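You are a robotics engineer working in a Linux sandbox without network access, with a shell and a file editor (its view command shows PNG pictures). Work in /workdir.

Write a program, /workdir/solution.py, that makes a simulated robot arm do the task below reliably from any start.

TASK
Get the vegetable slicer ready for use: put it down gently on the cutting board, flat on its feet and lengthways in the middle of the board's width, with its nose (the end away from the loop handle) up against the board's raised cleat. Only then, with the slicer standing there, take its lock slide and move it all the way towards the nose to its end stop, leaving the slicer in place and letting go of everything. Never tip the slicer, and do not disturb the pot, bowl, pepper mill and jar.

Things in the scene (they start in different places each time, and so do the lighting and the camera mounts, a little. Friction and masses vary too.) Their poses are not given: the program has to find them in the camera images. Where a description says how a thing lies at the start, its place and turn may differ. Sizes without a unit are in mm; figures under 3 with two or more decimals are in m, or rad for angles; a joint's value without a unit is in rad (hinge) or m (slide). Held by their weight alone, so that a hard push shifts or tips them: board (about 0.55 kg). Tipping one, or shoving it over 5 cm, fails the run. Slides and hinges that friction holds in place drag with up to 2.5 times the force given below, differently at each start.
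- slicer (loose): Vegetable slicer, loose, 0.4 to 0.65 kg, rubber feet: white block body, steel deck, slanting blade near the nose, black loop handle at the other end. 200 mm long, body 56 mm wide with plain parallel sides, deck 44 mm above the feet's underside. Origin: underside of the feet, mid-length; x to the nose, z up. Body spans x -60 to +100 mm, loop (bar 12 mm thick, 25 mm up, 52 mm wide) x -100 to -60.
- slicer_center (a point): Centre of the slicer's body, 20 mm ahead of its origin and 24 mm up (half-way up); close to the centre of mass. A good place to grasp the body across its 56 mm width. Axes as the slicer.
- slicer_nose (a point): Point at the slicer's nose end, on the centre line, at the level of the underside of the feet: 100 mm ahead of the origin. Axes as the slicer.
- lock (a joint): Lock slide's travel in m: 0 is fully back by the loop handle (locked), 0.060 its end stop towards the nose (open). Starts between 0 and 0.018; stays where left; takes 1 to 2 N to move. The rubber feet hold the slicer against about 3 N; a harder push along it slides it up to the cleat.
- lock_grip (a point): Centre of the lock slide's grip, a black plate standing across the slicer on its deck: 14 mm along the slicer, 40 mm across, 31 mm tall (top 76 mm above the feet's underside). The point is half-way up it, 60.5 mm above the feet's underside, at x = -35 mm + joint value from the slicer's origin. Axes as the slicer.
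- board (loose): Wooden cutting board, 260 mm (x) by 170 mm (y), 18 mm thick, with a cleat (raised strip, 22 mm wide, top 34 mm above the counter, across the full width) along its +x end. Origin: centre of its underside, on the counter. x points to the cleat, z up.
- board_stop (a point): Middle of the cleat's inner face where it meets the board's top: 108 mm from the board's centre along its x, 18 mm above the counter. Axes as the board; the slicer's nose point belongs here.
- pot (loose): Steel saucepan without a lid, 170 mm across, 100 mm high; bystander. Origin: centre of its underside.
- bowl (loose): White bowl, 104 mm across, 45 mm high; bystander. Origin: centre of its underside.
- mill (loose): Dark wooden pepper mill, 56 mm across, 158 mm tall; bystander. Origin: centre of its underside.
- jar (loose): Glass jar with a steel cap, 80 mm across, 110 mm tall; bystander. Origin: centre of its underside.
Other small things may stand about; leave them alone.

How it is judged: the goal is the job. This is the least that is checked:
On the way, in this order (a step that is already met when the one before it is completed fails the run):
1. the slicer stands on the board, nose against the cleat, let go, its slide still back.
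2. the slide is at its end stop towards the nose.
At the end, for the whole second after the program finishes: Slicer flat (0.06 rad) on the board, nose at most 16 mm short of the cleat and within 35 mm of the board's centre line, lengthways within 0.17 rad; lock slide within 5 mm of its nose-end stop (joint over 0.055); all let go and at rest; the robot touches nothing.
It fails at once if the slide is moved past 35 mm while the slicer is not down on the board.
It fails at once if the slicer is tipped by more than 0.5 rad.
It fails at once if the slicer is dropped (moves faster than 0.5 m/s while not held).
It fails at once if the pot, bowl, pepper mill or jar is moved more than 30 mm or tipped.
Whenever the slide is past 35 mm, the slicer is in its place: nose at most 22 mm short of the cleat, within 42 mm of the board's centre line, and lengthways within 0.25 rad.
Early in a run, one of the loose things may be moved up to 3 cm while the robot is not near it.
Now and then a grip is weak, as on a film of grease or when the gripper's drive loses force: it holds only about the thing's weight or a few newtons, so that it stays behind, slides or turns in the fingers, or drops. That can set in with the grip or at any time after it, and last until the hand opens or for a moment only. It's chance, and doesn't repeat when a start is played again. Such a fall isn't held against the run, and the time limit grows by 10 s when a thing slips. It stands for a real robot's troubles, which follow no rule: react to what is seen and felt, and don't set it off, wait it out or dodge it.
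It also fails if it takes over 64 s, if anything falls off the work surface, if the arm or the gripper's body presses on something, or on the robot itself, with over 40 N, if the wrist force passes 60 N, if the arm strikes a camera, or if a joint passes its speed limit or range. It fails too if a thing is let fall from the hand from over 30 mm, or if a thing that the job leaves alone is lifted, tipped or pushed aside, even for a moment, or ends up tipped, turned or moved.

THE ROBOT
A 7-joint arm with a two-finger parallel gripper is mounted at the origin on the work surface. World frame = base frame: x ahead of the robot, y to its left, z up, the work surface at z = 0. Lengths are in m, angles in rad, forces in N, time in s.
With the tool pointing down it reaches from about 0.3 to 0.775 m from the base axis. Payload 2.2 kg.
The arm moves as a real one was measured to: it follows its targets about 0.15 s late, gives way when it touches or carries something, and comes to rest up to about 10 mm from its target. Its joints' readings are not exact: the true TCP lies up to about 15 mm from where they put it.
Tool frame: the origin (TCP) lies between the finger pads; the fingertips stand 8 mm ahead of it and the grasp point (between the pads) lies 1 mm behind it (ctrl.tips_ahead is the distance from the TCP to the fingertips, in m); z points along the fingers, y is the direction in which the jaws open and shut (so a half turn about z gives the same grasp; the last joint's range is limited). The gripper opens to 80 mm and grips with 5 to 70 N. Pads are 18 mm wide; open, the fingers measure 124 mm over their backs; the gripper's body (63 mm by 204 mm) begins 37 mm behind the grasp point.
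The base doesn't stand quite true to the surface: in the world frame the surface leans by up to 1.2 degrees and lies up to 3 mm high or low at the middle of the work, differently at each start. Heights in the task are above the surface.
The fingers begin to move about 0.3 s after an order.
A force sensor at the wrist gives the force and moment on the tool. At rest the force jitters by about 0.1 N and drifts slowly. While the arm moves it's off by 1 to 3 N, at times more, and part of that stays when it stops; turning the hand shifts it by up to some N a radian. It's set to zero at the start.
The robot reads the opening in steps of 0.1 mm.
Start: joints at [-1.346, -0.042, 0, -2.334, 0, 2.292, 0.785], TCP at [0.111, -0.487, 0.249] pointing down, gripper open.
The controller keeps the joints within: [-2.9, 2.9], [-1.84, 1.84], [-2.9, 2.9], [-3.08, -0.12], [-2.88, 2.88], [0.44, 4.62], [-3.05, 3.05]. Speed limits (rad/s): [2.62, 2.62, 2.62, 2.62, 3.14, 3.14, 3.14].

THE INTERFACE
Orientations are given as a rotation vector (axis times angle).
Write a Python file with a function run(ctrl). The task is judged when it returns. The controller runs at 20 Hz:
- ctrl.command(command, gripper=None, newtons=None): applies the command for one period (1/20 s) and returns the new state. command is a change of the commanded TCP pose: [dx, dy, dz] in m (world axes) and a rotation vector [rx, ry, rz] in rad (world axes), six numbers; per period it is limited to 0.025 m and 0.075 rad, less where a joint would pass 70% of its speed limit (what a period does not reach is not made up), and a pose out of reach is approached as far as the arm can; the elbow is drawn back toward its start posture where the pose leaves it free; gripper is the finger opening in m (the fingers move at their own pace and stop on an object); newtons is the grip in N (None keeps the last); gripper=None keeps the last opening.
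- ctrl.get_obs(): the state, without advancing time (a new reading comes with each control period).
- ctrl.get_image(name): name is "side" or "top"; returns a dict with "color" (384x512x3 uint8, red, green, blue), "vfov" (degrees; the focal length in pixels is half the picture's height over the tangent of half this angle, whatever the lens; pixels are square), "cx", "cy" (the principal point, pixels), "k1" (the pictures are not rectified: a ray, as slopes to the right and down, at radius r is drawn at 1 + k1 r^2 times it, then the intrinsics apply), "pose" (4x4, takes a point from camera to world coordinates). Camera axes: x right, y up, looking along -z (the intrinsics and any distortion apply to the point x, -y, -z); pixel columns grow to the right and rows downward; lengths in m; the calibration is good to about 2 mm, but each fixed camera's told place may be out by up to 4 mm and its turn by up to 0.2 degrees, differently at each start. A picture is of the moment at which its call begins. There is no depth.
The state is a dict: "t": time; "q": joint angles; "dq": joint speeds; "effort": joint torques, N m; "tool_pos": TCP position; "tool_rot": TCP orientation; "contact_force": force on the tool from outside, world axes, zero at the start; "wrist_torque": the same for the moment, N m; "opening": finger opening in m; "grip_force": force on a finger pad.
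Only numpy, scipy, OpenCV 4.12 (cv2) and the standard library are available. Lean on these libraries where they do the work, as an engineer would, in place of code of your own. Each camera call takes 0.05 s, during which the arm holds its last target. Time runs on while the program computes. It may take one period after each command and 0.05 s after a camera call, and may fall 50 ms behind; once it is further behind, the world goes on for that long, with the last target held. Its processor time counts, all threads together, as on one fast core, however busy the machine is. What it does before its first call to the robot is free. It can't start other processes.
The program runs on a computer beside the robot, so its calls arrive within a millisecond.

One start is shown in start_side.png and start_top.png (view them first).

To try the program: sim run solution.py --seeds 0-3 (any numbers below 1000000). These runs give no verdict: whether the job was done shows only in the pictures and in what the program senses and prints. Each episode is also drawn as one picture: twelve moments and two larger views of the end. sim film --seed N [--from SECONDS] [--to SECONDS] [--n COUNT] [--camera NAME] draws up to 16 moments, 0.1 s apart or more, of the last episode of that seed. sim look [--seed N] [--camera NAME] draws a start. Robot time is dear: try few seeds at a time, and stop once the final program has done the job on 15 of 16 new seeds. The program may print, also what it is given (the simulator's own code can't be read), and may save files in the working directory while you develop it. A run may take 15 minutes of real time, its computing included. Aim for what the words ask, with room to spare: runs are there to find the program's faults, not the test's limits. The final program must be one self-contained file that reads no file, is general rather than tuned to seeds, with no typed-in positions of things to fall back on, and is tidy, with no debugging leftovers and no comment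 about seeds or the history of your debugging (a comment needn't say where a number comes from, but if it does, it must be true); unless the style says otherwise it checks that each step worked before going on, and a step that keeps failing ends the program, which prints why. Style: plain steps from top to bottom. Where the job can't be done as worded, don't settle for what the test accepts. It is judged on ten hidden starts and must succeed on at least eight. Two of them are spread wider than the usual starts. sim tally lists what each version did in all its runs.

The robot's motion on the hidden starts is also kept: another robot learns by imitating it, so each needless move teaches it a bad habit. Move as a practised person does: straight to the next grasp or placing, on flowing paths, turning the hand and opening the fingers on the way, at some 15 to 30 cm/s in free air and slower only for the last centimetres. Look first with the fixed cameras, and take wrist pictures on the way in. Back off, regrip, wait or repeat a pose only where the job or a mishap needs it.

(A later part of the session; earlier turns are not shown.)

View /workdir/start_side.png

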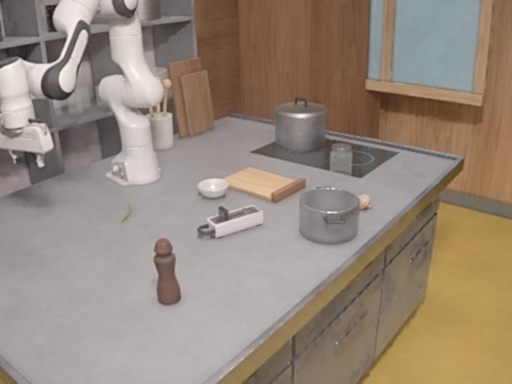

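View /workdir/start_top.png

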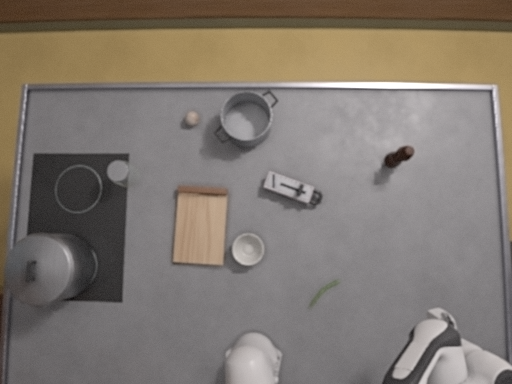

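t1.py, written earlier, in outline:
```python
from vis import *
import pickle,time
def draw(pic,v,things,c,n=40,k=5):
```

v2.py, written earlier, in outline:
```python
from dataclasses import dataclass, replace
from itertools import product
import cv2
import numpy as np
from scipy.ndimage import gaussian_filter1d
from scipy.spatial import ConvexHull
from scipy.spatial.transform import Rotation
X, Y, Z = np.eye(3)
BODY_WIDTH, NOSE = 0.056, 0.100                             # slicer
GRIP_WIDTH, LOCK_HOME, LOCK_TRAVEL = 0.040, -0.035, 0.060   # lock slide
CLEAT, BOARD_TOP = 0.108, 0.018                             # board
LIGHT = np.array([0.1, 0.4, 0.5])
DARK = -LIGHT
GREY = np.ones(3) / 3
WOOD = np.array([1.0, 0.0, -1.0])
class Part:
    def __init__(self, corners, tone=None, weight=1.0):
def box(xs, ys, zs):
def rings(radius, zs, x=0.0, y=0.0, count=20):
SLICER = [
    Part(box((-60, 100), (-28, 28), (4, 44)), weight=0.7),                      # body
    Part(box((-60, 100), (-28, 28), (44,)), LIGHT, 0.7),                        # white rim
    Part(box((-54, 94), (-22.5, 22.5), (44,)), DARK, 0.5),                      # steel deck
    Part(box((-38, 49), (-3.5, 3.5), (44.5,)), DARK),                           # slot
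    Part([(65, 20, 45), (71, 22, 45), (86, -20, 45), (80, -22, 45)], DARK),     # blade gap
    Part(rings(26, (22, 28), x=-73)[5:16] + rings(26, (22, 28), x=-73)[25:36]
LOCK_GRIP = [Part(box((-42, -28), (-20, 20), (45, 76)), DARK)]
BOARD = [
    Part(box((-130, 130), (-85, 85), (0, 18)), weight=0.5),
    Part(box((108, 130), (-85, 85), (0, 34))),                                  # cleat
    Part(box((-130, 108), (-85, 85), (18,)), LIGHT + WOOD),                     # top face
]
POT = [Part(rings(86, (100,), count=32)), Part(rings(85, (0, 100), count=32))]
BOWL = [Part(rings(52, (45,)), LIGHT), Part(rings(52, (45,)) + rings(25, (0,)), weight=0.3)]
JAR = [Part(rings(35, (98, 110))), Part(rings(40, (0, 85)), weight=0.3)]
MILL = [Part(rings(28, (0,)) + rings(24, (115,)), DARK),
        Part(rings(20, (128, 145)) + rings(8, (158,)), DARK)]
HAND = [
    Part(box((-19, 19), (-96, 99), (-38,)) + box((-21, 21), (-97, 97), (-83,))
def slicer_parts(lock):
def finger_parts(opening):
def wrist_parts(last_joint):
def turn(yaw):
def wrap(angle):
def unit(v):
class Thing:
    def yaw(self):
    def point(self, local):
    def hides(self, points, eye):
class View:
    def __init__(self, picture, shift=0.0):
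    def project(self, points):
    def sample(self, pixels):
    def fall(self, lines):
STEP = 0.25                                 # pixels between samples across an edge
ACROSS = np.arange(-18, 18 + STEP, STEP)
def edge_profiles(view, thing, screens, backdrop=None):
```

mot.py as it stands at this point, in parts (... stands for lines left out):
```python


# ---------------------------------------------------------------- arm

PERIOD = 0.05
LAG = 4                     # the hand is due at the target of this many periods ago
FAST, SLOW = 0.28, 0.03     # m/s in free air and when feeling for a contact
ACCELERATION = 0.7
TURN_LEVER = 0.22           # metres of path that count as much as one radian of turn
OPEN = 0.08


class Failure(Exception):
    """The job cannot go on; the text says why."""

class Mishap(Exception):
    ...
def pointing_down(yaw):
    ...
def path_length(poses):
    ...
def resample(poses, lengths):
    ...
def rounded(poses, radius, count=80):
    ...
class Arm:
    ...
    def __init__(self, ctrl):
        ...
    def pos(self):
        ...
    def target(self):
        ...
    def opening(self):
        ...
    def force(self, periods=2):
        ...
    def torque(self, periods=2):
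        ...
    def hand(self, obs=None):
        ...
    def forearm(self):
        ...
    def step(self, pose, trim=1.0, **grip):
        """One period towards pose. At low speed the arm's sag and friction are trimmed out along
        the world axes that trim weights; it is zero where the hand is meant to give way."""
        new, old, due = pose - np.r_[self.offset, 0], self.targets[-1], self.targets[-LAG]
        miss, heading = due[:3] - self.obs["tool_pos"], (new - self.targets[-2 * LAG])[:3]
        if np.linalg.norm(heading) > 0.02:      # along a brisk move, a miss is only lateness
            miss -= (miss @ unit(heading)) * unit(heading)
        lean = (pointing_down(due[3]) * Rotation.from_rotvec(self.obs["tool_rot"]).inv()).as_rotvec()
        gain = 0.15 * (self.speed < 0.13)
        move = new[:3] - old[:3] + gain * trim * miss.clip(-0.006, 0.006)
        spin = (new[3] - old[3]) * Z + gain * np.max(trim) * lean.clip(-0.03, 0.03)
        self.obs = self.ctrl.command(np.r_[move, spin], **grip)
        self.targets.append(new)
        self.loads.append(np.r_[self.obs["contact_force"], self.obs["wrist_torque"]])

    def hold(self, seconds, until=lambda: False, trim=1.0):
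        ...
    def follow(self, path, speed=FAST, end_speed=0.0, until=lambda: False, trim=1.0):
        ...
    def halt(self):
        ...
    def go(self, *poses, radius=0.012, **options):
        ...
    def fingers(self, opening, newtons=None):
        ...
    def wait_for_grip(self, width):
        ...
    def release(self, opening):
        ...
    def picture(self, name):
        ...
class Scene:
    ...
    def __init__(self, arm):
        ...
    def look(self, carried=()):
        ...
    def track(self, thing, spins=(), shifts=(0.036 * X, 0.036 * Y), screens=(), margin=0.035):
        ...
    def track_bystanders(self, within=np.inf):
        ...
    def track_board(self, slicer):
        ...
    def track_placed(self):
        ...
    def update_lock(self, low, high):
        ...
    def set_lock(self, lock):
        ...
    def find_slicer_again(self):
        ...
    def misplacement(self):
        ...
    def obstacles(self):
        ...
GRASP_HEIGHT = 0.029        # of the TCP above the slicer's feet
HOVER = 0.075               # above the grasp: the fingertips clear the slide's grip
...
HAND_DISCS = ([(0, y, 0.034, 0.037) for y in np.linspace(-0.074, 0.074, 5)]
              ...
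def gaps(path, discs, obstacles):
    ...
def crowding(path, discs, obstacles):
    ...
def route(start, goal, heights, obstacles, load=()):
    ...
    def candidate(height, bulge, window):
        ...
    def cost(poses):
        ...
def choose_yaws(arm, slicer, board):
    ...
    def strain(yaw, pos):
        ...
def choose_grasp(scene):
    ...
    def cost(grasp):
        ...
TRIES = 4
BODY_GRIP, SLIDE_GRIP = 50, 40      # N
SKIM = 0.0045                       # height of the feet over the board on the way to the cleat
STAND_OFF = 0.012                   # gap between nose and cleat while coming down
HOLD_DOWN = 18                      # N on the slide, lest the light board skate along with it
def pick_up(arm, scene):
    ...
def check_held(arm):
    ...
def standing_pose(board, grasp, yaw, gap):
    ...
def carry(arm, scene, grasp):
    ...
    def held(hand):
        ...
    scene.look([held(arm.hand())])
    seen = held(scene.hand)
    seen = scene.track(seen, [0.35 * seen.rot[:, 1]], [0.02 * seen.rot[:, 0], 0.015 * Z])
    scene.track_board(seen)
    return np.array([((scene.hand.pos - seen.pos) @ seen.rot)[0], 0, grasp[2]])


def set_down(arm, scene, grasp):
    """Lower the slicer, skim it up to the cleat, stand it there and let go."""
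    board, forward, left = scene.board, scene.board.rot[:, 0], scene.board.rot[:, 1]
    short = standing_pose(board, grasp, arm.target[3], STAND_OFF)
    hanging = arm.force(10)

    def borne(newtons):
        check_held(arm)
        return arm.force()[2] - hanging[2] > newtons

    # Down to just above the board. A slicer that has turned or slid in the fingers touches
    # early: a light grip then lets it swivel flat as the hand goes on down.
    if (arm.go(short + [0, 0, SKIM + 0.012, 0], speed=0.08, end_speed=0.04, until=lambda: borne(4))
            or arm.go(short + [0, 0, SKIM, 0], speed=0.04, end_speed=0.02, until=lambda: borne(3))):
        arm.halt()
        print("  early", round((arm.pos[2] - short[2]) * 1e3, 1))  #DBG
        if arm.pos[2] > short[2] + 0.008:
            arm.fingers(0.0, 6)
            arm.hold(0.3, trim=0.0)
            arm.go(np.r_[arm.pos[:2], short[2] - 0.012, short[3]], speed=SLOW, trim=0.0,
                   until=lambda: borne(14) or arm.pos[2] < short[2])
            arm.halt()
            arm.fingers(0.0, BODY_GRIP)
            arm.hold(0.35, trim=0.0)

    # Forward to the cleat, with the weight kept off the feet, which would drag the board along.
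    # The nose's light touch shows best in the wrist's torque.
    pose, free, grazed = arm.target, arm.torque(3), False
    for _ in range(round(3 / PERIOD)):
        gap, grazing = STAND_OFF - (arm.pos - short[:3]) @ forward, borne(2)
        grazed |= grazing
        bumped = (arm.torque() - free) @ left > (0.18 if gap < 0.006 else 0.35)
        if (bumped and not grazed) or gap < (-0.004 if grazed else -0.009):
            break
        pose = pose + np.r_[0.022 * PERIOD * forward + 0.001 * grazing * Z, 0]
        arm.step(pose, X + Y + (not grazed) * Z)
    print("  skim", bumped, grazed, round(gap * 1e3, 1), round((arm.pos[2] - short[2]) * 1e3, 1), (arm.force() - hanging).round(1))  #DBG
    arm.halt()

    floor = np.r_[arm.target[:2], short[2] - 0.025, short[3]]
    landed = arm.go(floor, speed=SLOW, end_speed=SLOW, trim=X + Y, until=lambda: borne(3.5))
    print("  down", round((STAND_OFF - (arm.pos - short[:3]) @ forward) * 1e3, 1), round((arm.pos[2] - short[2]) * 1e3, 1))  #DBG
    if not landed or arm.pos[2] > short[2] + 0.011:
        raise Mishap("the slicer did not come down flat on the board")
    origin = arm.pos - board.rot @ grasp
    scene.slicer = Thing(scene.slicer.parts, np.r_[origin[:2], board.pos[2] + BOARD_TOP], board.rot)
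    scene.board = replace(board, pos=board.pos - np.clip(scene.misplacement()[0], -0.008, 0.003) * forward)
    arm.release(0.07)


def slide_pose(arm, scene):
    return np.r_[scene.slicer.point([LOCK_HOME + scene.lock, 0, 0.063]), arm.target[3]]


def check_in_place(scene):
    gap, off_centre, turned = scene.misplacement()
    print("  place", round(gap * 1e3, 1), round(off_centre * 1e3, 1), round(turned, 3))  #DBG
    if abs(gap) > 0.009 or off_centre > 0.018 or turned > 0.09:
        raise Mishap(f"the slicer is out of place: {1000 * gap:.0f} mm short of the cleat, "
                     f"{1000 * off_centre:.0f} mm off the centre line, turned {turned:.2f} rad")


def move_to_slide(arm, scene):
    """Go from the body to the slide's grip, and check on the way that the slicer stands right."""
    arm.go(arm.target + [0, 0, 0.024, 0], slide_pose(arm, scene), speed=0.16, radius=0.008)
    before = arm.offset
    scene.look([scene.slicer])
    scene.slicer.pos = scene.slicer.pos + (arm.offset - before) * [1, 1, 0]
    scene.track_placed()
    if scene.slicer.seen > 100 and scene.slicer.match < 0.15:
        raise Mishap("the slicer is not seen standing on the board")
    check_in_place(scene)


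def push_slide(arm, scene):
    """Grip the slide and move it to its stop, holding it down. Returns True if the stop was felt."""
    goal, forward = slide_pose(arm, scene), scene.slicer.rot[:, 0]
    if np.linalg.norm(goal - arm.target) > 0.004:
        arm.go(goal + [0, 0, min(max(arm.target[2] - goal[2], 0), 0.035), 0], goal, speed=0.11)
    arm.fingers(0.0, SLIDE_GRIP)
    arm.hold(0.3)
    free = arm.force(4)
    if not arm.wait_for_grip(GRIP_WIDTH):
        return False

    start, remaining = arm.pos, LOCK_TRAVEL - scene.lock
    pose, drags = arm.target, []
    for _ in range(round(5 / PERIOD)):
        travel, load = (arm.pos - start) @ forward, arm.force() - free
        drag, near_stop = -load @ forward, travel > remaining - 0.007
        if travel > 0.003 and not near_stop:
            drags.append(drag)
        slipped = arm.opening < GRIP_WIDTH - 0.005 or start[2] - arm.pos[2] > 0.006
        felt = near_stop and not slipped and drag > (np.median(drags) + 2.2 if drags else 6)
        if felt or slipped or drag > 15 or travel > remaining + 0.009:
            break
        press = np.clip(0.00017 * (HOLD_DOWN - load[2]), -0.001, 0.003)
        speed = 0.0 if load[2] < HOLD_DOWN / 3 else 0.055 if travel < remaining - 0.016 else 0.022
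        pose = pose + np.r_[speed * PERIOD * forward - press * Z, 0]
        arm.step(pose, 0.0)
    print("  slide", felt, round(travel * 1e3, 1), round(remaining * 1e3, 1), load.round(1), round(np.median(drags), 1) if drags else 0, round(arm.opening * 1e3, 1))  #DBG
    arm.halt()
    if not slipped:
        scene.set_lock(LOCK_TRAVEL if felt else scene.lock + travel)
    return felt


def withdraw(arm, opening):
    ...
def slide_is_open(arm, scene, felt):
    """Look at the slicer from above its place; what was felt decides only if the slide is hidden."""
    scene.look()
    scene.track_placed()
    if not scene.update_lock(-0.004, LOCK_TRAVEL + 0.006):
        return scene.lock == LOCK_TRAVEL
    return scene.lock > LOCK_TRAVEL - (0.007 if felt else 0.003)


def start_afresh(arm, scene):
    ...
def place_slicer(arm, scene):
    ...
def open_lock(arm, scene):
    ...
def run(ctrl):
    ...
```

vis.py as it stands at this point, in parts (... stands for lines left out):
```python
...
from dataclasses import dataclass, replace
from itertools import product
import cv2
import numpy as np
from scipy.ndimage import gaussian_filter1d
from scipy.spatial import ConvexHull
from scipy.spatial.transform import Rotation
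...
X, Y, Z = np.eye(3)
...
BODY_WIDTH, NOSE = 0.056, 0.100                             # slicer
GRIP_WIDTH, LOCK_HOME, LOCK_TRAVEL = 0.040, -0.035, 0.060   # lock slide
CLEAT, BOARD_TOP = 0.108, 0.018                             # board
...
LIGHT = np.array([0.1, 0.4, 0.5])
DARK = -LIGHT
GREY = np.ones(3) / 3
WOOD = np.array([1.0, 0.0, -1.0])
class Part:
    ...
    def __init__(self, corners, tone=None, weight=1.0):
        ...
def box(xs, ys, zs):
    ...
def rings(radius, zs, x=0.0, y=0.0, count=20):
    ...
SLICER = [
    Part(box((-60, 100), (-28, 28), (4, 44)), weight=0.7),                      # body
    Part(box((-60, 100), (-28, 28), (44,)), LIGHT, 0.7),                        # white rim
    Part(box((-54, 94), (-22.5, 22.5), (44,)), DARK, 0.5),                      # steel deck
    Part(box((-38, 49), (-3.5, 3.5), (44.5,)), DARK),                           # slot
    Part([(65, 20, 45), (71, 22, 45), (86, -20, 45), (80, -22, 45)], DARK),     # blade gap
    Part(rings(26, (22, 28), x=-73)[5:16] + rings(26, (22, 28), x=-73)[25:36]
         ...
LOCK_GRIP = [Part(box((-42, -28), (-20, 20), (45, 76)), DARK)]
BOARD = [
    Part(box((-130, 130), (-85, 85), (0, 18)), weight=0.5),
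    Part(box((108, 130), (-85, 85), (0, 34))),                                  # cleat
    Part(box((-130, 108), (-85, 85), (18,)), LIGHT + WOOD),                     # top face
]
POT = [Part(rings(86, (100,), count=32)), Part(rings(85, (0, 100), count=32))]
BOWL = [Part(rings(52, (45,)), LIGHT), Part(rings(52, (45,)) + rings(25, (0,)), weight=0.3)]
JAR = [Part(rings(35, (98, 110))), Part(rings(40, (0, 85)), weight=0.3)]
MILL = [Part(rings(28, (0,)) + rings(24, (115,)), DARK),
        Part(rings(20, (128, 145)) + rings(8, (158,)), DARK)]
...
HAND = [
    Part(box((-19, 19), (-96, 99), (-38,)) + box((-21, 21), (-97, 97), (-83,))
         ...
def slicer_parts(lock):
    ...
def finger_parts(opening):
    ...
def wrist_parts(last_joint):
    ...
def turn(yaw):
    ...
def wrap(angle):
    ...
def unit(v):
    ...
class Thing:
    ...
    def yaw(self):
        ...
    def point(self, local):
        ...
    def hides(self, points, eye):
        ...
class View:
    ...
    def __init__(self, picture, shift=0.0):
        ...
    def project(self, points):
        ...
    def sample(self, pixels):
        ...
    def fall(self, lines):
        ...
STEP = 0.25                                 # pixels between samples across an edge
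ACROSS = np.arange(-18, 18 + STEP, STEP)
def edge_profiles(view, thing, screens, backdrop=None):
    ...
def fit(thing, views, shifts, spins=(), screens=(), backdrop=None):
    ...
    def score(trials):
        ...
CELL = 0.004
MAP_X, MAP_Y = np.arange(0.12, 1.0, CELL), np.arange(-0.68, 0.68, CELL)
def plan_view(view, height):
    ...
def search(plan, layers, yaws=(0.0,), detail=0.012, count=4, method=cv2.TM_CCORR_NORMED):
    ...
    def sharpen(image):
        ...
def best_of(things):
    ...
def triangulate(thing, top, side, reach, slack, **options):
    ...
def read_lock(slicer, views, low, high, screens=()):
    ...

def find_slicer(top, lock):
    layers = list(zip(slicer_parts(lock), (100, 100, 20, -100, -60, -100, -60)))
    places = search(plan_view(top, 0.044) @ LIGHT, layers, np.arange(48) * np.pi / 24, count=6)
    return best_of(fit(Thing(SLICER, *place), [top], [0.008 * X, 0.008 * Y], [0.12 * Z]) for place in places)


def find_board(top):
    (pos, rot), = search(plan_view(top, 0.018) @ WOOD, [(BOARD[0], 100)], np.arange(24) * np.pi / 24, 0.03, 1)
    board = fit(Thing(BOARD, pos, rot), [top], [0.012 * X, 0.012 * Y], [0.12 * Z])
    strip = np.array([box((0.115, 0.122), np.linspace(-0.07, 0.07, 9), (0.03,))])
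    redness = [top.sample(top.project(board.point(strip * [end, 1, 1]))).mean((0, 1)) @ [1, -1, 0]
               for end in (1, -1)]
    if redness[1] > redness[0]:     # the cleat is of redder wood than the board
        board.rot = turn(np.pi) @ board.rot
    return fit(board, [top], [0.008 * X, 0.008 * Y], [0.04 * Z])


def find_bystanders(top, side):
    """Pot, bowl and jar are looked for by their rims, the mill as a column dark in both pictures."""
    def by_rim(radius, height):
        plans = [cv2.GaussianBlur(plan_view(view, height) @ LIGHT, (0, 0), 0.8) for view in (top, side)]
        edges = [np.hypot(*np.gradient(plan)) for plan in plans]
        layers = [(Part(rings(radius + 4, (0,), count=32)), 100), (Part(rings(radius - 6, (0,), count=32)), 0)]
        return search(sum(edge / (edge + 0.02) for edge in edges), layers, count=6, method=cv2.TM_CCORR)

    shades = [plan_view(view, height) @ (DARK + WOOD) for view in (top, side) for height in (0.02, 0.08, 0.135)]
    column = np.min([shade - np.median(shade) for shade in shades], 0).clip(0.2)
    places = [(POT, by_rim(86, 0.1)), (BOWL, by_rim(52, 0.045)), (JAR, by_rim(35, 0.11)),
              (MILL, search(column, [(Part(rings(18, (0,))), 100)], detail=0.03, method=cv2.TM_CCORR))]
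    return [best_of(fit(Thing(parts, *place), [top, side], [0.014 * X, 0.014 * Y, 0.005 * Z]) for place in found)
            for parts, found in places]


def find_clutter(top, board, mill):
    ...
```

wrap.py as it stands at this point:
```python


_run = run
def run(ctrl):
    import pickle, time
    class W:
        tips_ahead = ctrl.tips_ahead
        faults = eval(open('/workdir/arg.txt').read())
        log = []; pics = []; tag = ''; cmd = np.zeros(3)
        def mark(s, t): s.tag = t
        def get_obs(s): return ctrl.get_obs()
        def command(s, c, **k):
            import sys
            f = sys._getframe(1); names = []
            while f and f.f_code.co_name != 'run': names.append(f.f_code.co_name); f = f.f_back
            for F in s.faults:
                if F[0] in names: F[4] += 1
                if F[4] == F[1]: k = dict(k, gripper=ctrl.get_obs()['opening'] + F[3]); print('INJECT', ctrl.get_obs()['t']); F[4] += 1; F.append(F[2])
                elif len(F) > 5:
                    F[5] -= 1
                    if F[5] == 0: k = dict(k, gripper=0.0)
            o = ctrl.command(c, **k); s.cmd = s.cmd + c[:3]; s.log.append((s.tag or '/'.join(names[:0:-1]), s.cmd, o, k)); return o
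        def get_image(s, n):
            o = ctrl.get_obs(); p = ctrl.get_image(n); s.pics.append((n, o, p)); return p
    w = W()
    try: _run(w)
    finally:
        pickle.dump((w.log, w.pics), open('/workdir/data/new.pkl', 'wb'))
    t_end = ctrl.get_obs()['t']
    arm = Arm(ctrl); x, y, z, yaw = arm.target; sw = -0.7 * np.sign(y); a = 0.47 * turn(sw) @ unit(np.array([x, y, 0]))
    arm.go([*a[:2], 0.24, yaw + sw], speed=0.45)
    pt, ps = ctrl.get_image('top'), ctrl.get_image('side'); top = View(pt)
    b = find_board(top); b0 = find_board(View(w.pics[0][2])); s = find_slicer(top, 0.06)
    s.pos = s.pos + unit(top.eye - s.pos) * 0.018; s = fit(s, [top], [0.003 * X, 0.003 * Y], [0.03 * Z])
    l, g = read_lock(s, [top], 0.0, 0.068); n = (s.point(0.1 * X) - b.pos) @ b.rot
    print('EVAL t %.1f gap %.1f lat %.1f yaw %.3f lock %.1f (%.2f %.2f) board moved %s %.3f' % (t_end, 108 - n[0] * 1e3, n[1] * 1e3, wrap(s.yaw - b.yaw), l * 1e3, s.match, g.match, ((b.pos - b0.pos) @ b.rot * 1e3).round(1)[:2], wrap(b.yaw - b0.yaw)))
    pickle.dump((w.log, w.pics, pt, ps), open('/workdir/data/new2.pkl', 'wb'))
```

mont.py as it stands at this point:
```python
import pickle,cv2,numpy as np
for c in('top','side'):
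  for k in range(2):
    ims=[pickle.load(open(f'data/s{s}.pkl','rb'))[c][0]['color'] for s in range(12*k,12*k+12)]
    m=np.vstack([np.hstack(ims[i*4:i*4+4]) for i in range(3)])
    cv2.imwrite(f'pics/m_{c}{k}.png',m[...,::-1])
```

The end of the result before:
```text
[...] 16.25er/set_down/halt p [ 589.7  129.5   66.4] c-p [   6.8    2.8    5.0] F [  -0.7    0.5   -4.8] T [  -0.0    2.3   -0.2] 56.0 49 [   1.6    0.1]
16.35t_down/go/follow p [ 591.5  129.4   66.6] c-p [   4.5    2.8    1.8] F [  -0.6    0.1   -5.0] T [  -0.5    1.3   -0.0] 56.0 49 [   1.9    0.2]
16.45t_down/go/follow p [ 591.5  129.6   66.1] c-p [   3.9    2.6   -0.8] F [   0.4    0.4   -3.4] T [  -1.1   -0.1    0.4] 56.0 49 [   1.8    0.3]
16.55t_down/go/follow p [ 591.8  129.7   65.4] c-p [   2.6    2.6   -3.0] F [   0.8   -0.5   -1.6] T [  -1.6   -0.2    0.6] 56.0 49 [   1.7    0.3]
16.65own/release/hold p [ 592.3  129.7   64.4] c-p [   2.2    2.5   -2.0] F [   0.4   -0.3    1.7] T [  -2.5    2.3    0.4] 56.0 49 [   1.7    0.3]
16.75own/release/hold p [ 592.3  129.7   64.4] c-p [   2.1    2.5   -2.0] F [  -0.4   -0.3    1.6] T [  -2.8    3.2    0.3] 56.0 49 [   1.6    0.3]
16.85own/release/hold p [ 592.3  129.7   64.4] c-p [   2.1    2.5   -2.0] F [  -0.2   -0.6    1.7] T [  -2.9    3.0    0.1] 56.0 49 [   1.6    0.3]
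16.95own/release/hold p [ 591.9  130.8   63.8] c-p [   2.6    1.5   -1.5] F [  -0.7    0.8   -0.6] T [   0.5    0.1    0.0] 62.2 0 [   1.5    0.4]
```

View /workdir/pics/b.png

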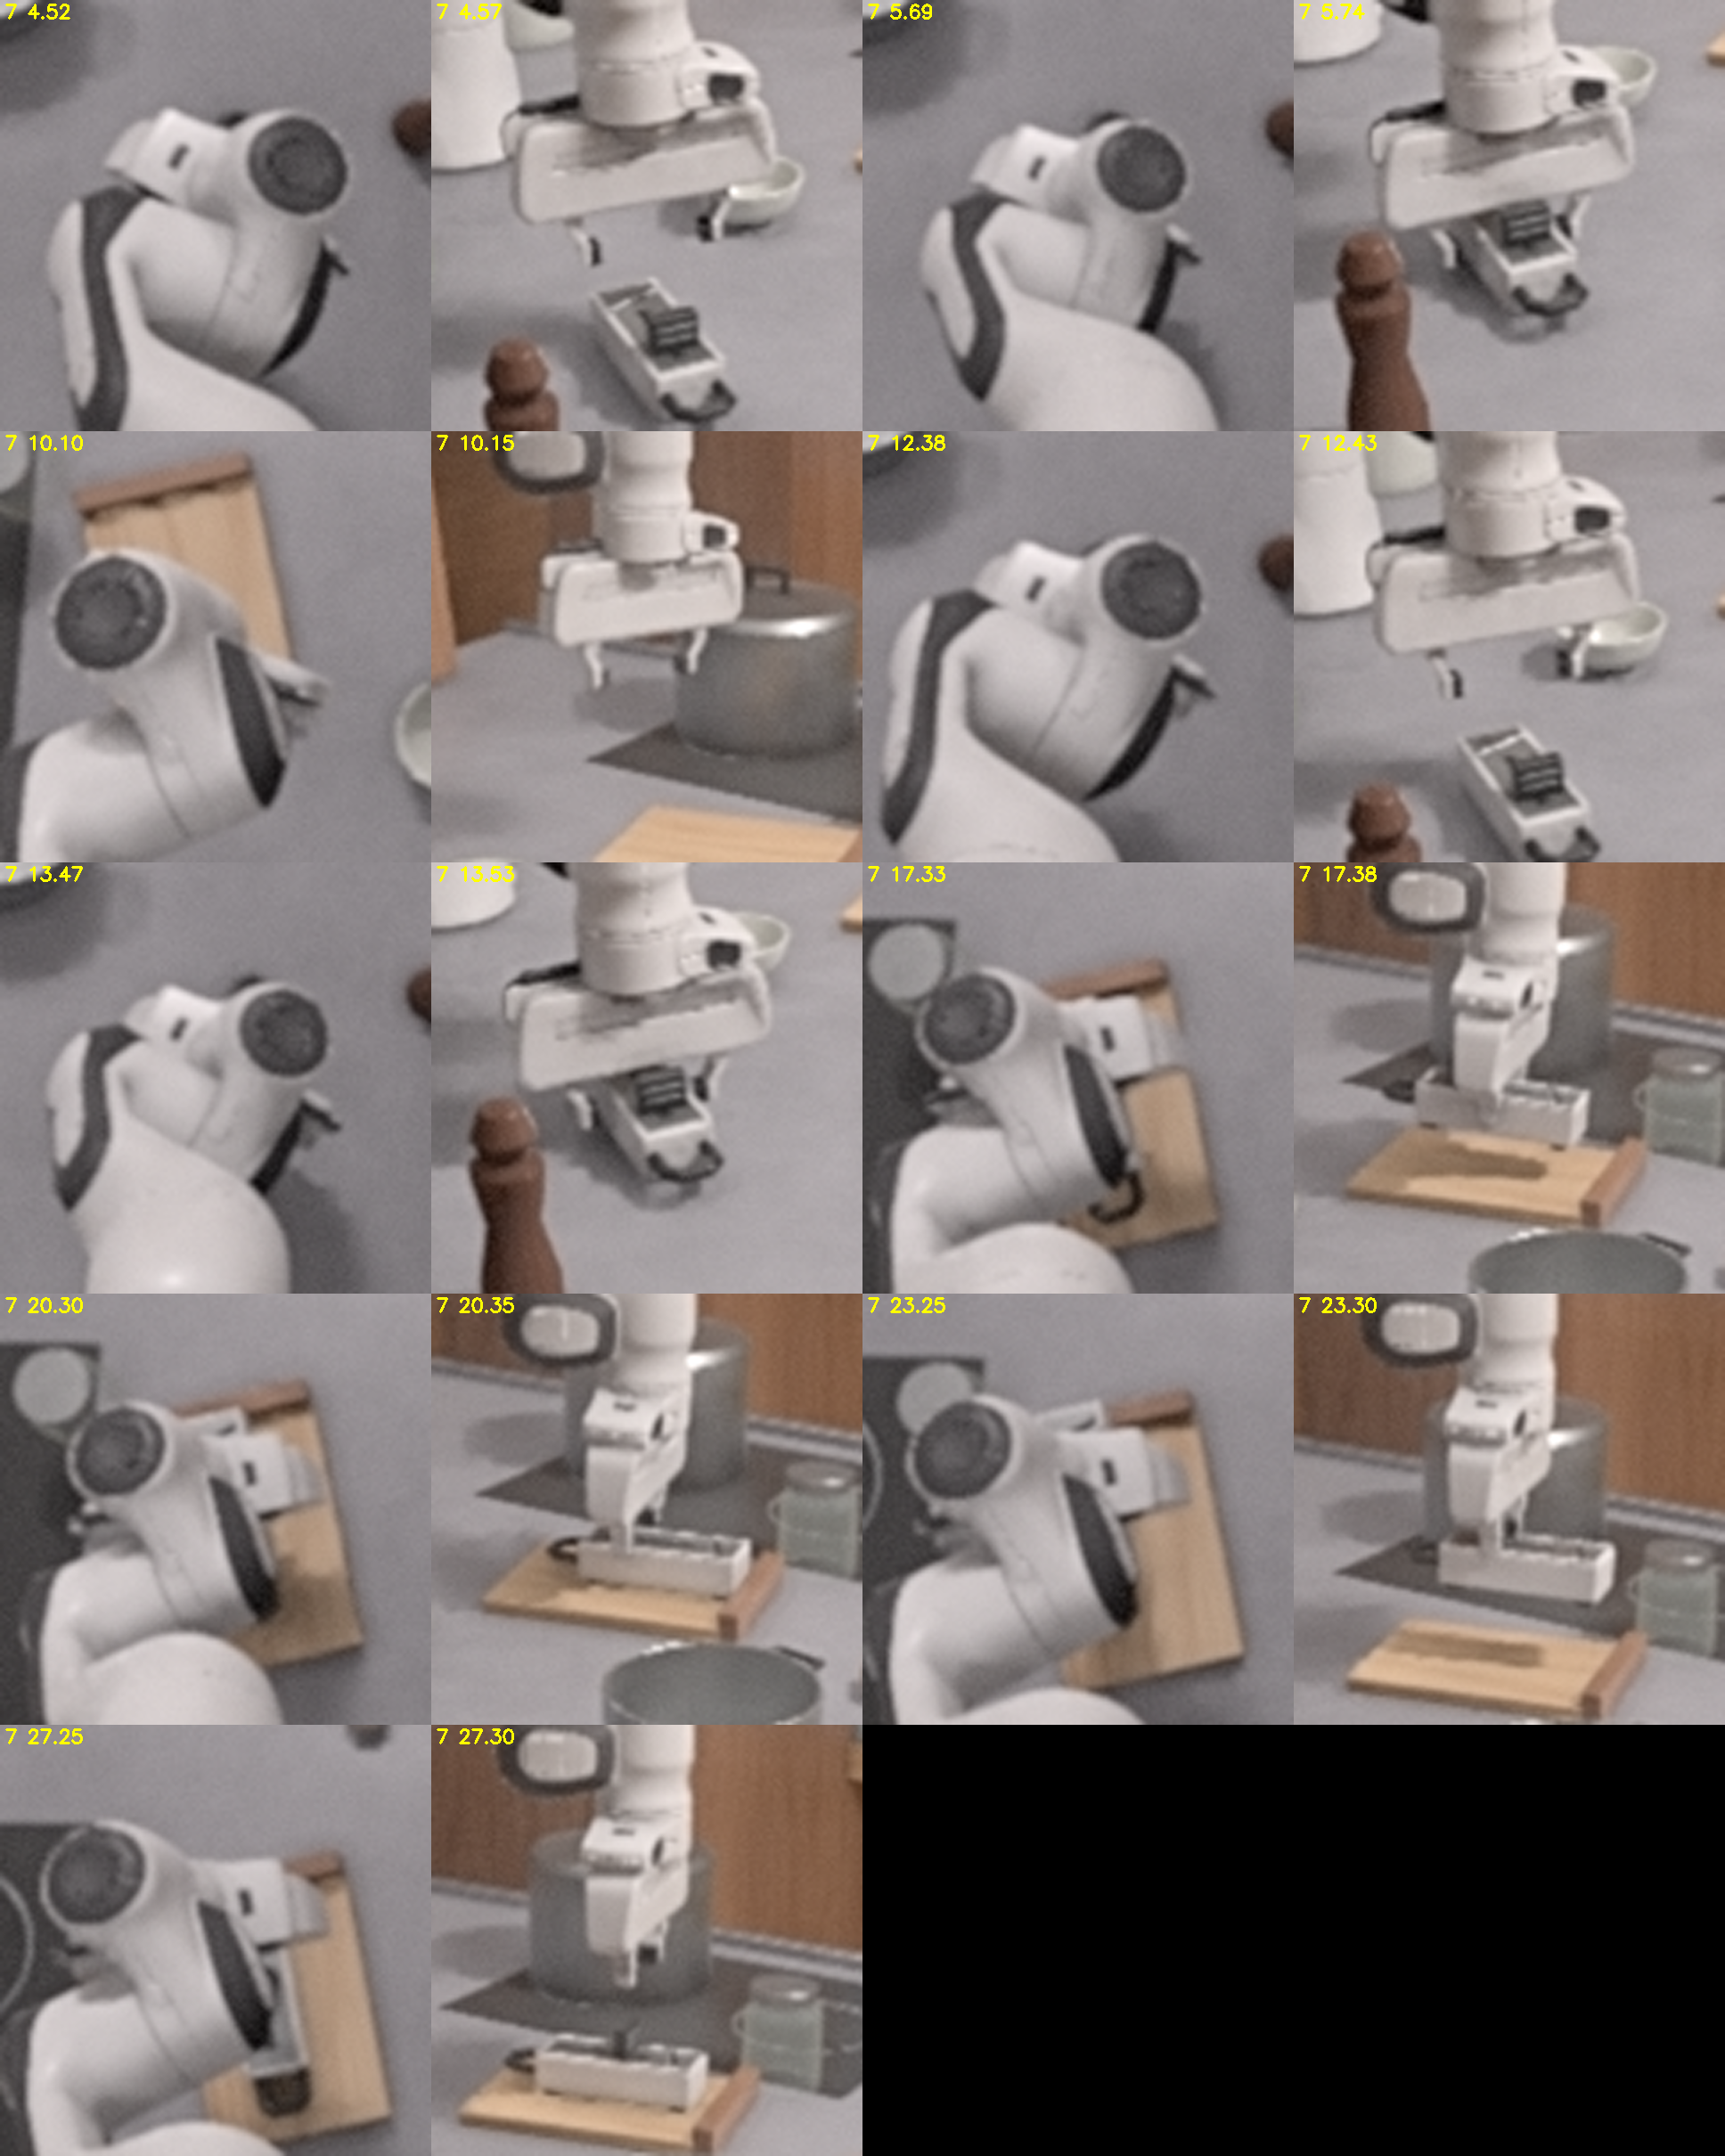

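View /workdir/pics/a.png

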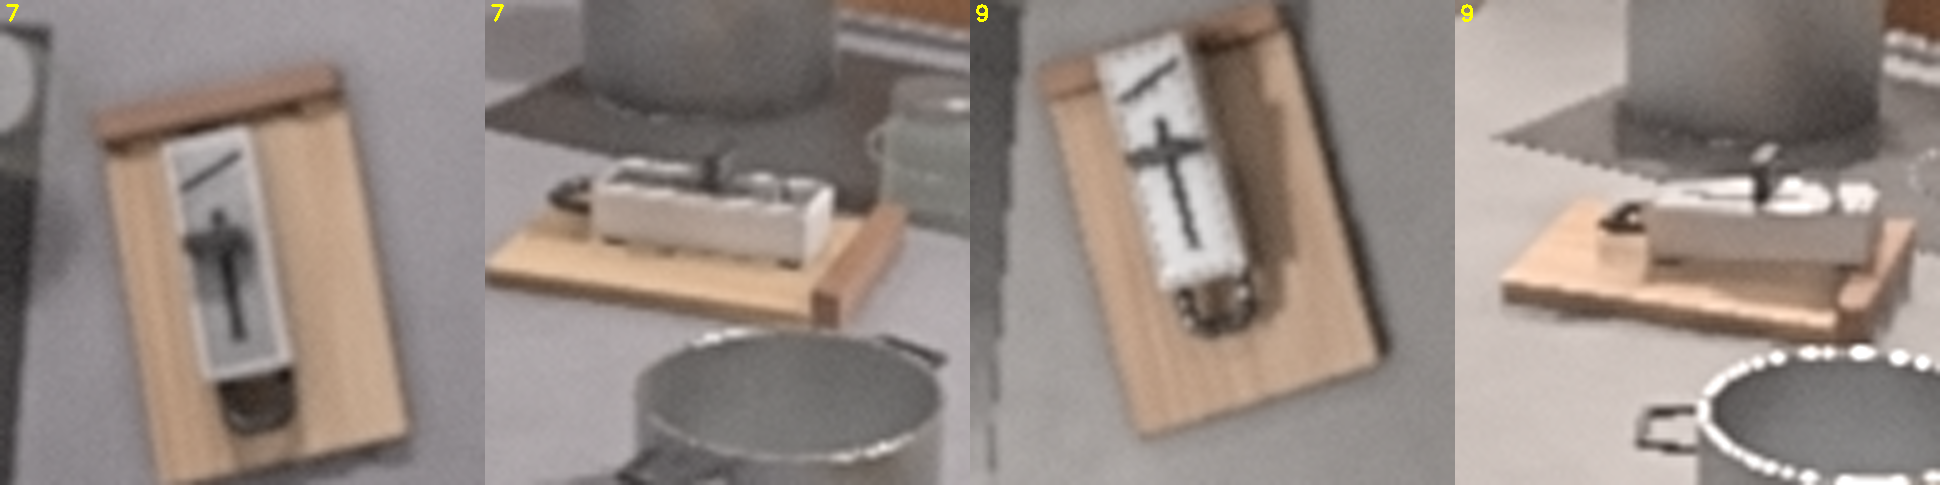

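```bash
cd /workdir; python3 - <<'E'
m=open('mot.py').read()
a=m.index("def set_down");b=m.index("def slide_pose")
m=m[:a]+'''def set_down(arm, scene, grasp):
    """Lower the slicer, skim it up to the cleat, stand it there and let go."""
    board, forward, left = scene.board, scene.board.rot[:, 0], scene.board.rot[:, 1]
    short = standing_pose(board, grasp, arm.target[3], STAND_OFF)
    hanging, level = arm.force(10), short[2]

    def borne(newtons):
        """Whether the board bears this much of the load."""
        check_held(arm)
        return arm.force()[2] - hanging[2] > newtons

    def gap():
        return STAND_OFF - (arm.pos - short[:3]) @ forward

    def skim():
        """Forward to the cleat, feet clear. The nose's light touch shows best in the wrist's torque."""
        free = arm.torque(3)
        arm.go(arm.target + np.r_[0.03 * forward, 0], speed=0.022, until=lambda: borne(2) or gap() < -0.009
               or (arm.torque() - free) @ left > (0.18 if gap() < 0.006 else 0.35))
        print("  skim", round(gap() * 1e3, 1), round((arm.pos[2] - short[2]) * 1e3, 1), (arm.force() - hanging).round(1))  #DBG
        return not borne(1.5)

    clear = not (arm.go(short + [0, 0, SKIM + 0.012, 0], speed=0.08, end_speed=0.04, until=lambda: borne(4))
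                 or arm.go(short + [0, 0, SKIM, 0], speed=0.04, end_speed=0.02, until=lambda: borne(3)))
    if not (clear and skim()):
        # The feet touched early, so it may hang askew: press it flat in a light grip, then take
        # it forward with most of its weight off the feet, which would drag the board along.
        print("  early", round((arm.pos[2] - short[2]) * 1e3, 1))  #DBG
        arm.halt()
        arm.fingers(0.0, 6)
        arm.hold(0.25, trim=0.0)
        arm.go(np.r_[arm.pos[:2], level - 0.025, short[3]], speed=SLOW, trim=0.0,
               until=lambda: borne(13) or arm.pos[2] < level - 0.003)
        arm.fingers(0.0, BODY_GRIP)
        arm.hold(0.3, trim=0.0)
        arm.halt()
        level = arm.pos[2]
        for _ in range(round(3 / PERIOD)):
            if gap() < -0.004:
                break
            rise = 0.001 * (borne(2) and arm.pos[2] < level + 0.002)
            arm.step(arm.target + np.r_[0.022 * PERIOD * (not borne(5)) * forward + rise * Z, 0], X + Y)
        print("  level", round((level - short[2]) * 1e3, 1), round(gap() * 1e3, 1), round((arm.pos[2] - short[2]) * 1e3, 1))  #DBG
    arm.halt()

    landed = arm.go(arm.target - [0, 0, 0.03, 0], speed=SLOW, trim=X + Y, until=lambda: borne(3.5))
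    print("  down", round(gap() * 1e3, 1), round((arm.pos[2] - short[2]) * 1e3, 1))  #DBG
    if not landed or arm.pos[2] > level + 0.008:
        raise Mishap("the slicer did not come down flat on the board")
    origin = arm.pos - board.rot @ grasp
    scene.slicer = Thing(scene.slicer.parts, np.r_[origin[:2], board.pos[2] + BOARD_TOP], board.rot)
    scene.board = replace(board, pos=board.pos - np.clip(gap(), -0.006, 0.003) * forward)
    arm.release(0.07)


'''+m[b:]
m=m.replace('''    if scene.slicer.seen > 100 and scene.slicer.match < 0.15:
        raise Mishap("the slicer is not seen standing on the board")
''','')
m=m.replace('''def check_in_place(scene):
''','''def check_in_place(scene):
    if scene.slicer.seen > 100 and scene.slicer.match < 0.15:
        raise Mishap("the slicer is not seen standing on the board")
''')
m=m.replace('''    if not slipped:
        scene.set_lock(LOCK_TRAVEL if felt else scene.lock + travel)
''','''    lost = 0.016 * (arm.opening < GRIP_WIDTH - 0.005)       # what the pads slide before they are off the grip
    scene.set_lock(LOCK_TRAVEL if felt else scene.lock + max(travel - lost, 0))
''')
m=m.replace("        return scene.lock == LOCK_TRAVEL\n","        return felt\n")
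m=m.replace("    arm.halt()\n    arm.release(OPEN)","    if arm.speed < BRISK:\n        arm.halt()\n    arm.release(OPEN)")
m=m.replace("(self.speed < 0.13)","(self.speed < BRISK)").replace("ACCELERATION = 0.7\n","BRISK = 0.13                # m/s above which the hand is left to trail its target\nACCELERATION = 0.7\n")
open('mot.py','w').write(m)
s=open('vis.py').read()
a=s.index("def find_board");b=s.index("def find_bystanders")
s=s[:a]+'''def find_board(top):
    """The cleat's end is told by its edges and by its redder wood."""
    (pos, rot), = search(plan_view(top, 0.018) @ WOOD, [(BOARD[0], 100)], np.arange(24) * np.pi / 24, 0.03, 1)
    strip = np.array([box((0.115, 0.122), np.linspace(-0.07, 0.07, 9), (0.03,))])

    def likeness(board):
        return board.match + np.median(top.sample(top.project(board.point(strip))) @ [1, -1, 0])

    board = max((fit(Thing(BOARD, pos, turn(flip) @ rot), [top], [0.012 * X, 0.012 * Y], [0.12 * Z])
                 for flip in (0, np.pi)), key=likeness)
    return fit(board, [top], [0.008 * X, 0.008 * Y], [0.04 * Z])


'''+s[b:]
open('vis.py','w').write(s)
w=open('wrap.py').read()
w=w.replace("if F[5] == 0: k","if 'gripper' in k: F[5] = -1\n                    if F[5] == 0: k")
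open('wrap.py','w').write(w)
E
cat vis.py mot.py > v2.py; cat > t8.py <<'E'
from t1 import draw,sheet,pickle,time
from v2 import *
np.set_printoptions(precision=2,suppress=True,linewidth=200)
class Fake:
    def __init__(s,d): s.d=d
    def get_obs(s): return s.d['obs']
    def get_image(s,n): return s.d[n][0]
A=[]
for s in range(24):
    d=pickle.load(open(f'data/s{s}.pkl','rb'));arm=Arm(Fake(d));sc=Scene(arm);O=sc.obstacles()
    gy,py=choose_yaws(arm,sc.slicer,sc.board);g=choose_grasp(sc);G=np.r_[sc.slicer.point(g),gy];P=standing_pose(sc.board,g,py,0)
    cl=lambda p,D:(np.maximum(*gaps(p,D,O)).min((0,1))*1e3).round()[:4]
    a=route(arm.target,G+[0,0,HOVER,0],G[2]+HOVER+np.array([.025,.06,.1]),O)
    f=round(np.cos(gy-sc.slicer.yaw));load=[(f*(x-g[0]),0,.034,-g[2]) for x in np.linspace(-.075,.078,5)];goal=P+[0,0,.04,0];t=time.time()
    c=route(G,goal,goal[2]+np.array([.008,.03,.07,.13]),O,load);t=time.time()-t
    print(s,'yaw %.1f %.1f'%(gy,py),'grasp',cl(G[None],HAND_DISCS),'place',cl(P[None],HAND_DISCS),'appr',cl(a,HAND_DISCS).min(),'carry',cl(c[8:],HAND_DISCS+load),'z %.3f'%c[:,2].max(),round(t,2))
    im=d['top'][0]['color'].copy();v=View(d['top'][0])
    for p,col in((a,(0,0,255)),(c,(255,0,0))): cv2.polylines(im,[np.int32(v.project(p[:,:3]*[1,1,0]))],False,col)
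    for p in c[::8]: cv2.line(im,*[tuple(np.int32(v.project(p[:3]*[1,1,0]+f*k*turn(p[3])[:,0]))) for k in(-.12,.08)],(255,255,0))
    A.append(im[70:350,60:450])
sheet(A,5,'a')
E
python3 t8.py
```

View /workdir/pics/a.png

```text
0 yaw 0.5 0.2 grasp [ 73.  98. 218. 396.] place [ 86. 117. 520.  64.] appr 73.0 carry [ 50.  26. 218.  64.] z 0.117 0.04
1 yaw 1.4 -0.1 grasp [166. 230. 677. 112.] place [255.  90. 140. 598.] appr 73.0 carry [ 44.  42. 140.  70.] z 0.116 0.04
2 yaw 0.7 -0.4 grasp [246. 177. 197. 648.] place [ 67. 184. 529. 169.] appr 76.0 carry [ 38.  37. 143. 169.] z 0.111 0.04
3 yaw -1.1 -0.3 grasp [170. 132. 531. 272.] place [131. 111.  54. 578.] appr 132.0 carry [ 42.  34.  54. 221.] z 0.110 0.05
4 yaw -0.5 -0.3 grasp [223. 162.  29. 625.] place [148. 156. 572.  65.] appr 30.0 carry [52. 43. 31. 65.] z 0.117 0.05
5 yaw -1.6 -0.4 grasp [236. 240. 695. 126.] place [129.  56. 154. 535.] appr 126.0 carry [ 35.  44. 154. 126.] z 0.118 0.04
6 yaw 2.2 -0.1 grasp [148.  22. 118. 532.] place [ 80. 158. 470.  96.] appr 60.0 carry [ 33.  44. 121.  96.] z 0.118 0.04
7 yaw 2.7 0.3 grasp [113. 174. 554. 144.] place [196. 143.  92. 618.] appr 113.0 carry [ 56.  47.  91. 121.] z 0.121 0.04
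8 yaw -0.5 -0.1 grasp [177.  31. 199. 469.] place [ 74. 139. 489. 136.] appr 69.0 carry [ 59.  41. 199. 136.] z 0.115 0.04
9 yaw 0.3 0.3 grasp [116.  84. 452. 176.] place [190. 200. 114. 629.] appr 98.0 carry [ 36.  43.  72. 177.] z 0.117 0.04
10 yaw 0.3 0.3 grasp [160. 190.  96. 576.] place [213. 188. 660.  20.] appr 81.0 carry [55. 43. 99. 20.] z 0.117 0.05
11 yaw -0.3 2.8 grasp [191.  25. 165. 530.] place [ 76. 201. 552. 115.] appr 66.0 carry [ 38.  39. 169. 115.] z 0.113 0.04
12 yaw -2.3 -0.3 grasp [115.  48. 550. 139.] place [273. 167. 137. 608.] appr 94.0 carry [ 31.  37. 137. 145.] z 0.111 0.04
13 yaw 0.1 -0.4 grasp [ 94.  62. 402. 211.] place [ 61.  91. 167. 432.] appr 94.0 carry [ 17.  44. 167. 212.] z 0.120 0.04
14 yaw 2.4 0.2 grasp [  2. 179. 427. 259.] place [208. 163. 100. 589.] appr 38.0 carry [ 28.  37. 100. 233.] z 0.108 0.04
15 yaw -0.1 3.0 grasp [237. 139.  86. 595.] place [200. 136. 591.  78.] appr 76.0 carry [47. 36. 95. 78.] z 0.110 0.04
16 yaw 1.7 0.3 grasp [ 61. 144. 571. 180.] place [224. 209. 112. 620.] appr 61.0 carry [49. 38. 94. 86.] z 0.112 0.04
17 yaw -0.2 0.1 grasp [180. 141. 118. 557.] place [ 86. 152. 515. 151.] appr 80.0 carry [ 51.  40. 119. 151.] z 0.114 0.03
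18 yaw -1.2 0.1 grasp [  5.  94. 410. 272.] place [ 48. 170. 106. 452.] appr 43.0 carry [ 20.  45. 106. 220.] z 0.120 0.04
19 yaw 0.2 3.2 grasp [228. 161. 657.  35.] place [209. 180.  71. 621.] appr 35.0 carry [33. 43. 71. 46.] z 0.096 0.04
20 yaw -1.6 0.4 grasp [252. 186. 656. 139.] place [142. 196.  48. 606.] appr 138.0 carry [ 43.  49.  48. 138.] z 0.107 0.05
21 yaw 0.3 2.8 grasp [ 87. 122. 162. 430.] place [100. 191. 366. 260.] appr 87.0 carry [ 39.  86. 166. 260.] z 0.097 0.04
22 yaw -2.2 0.3 grasp [154.  -2. 548.  99.] place [113.  74. 229. 374.] appr 54.0 carry [ 47.  29. 229. 102.] z 0.119 0.04
23 yaw 0.3 2.9 grasp [ 90. 125. 190. 459.] place [ 65. 144. 451. 198.] appr 78.0 carry [ 36.  42. 195. 198.] z 0.099 0.04
```

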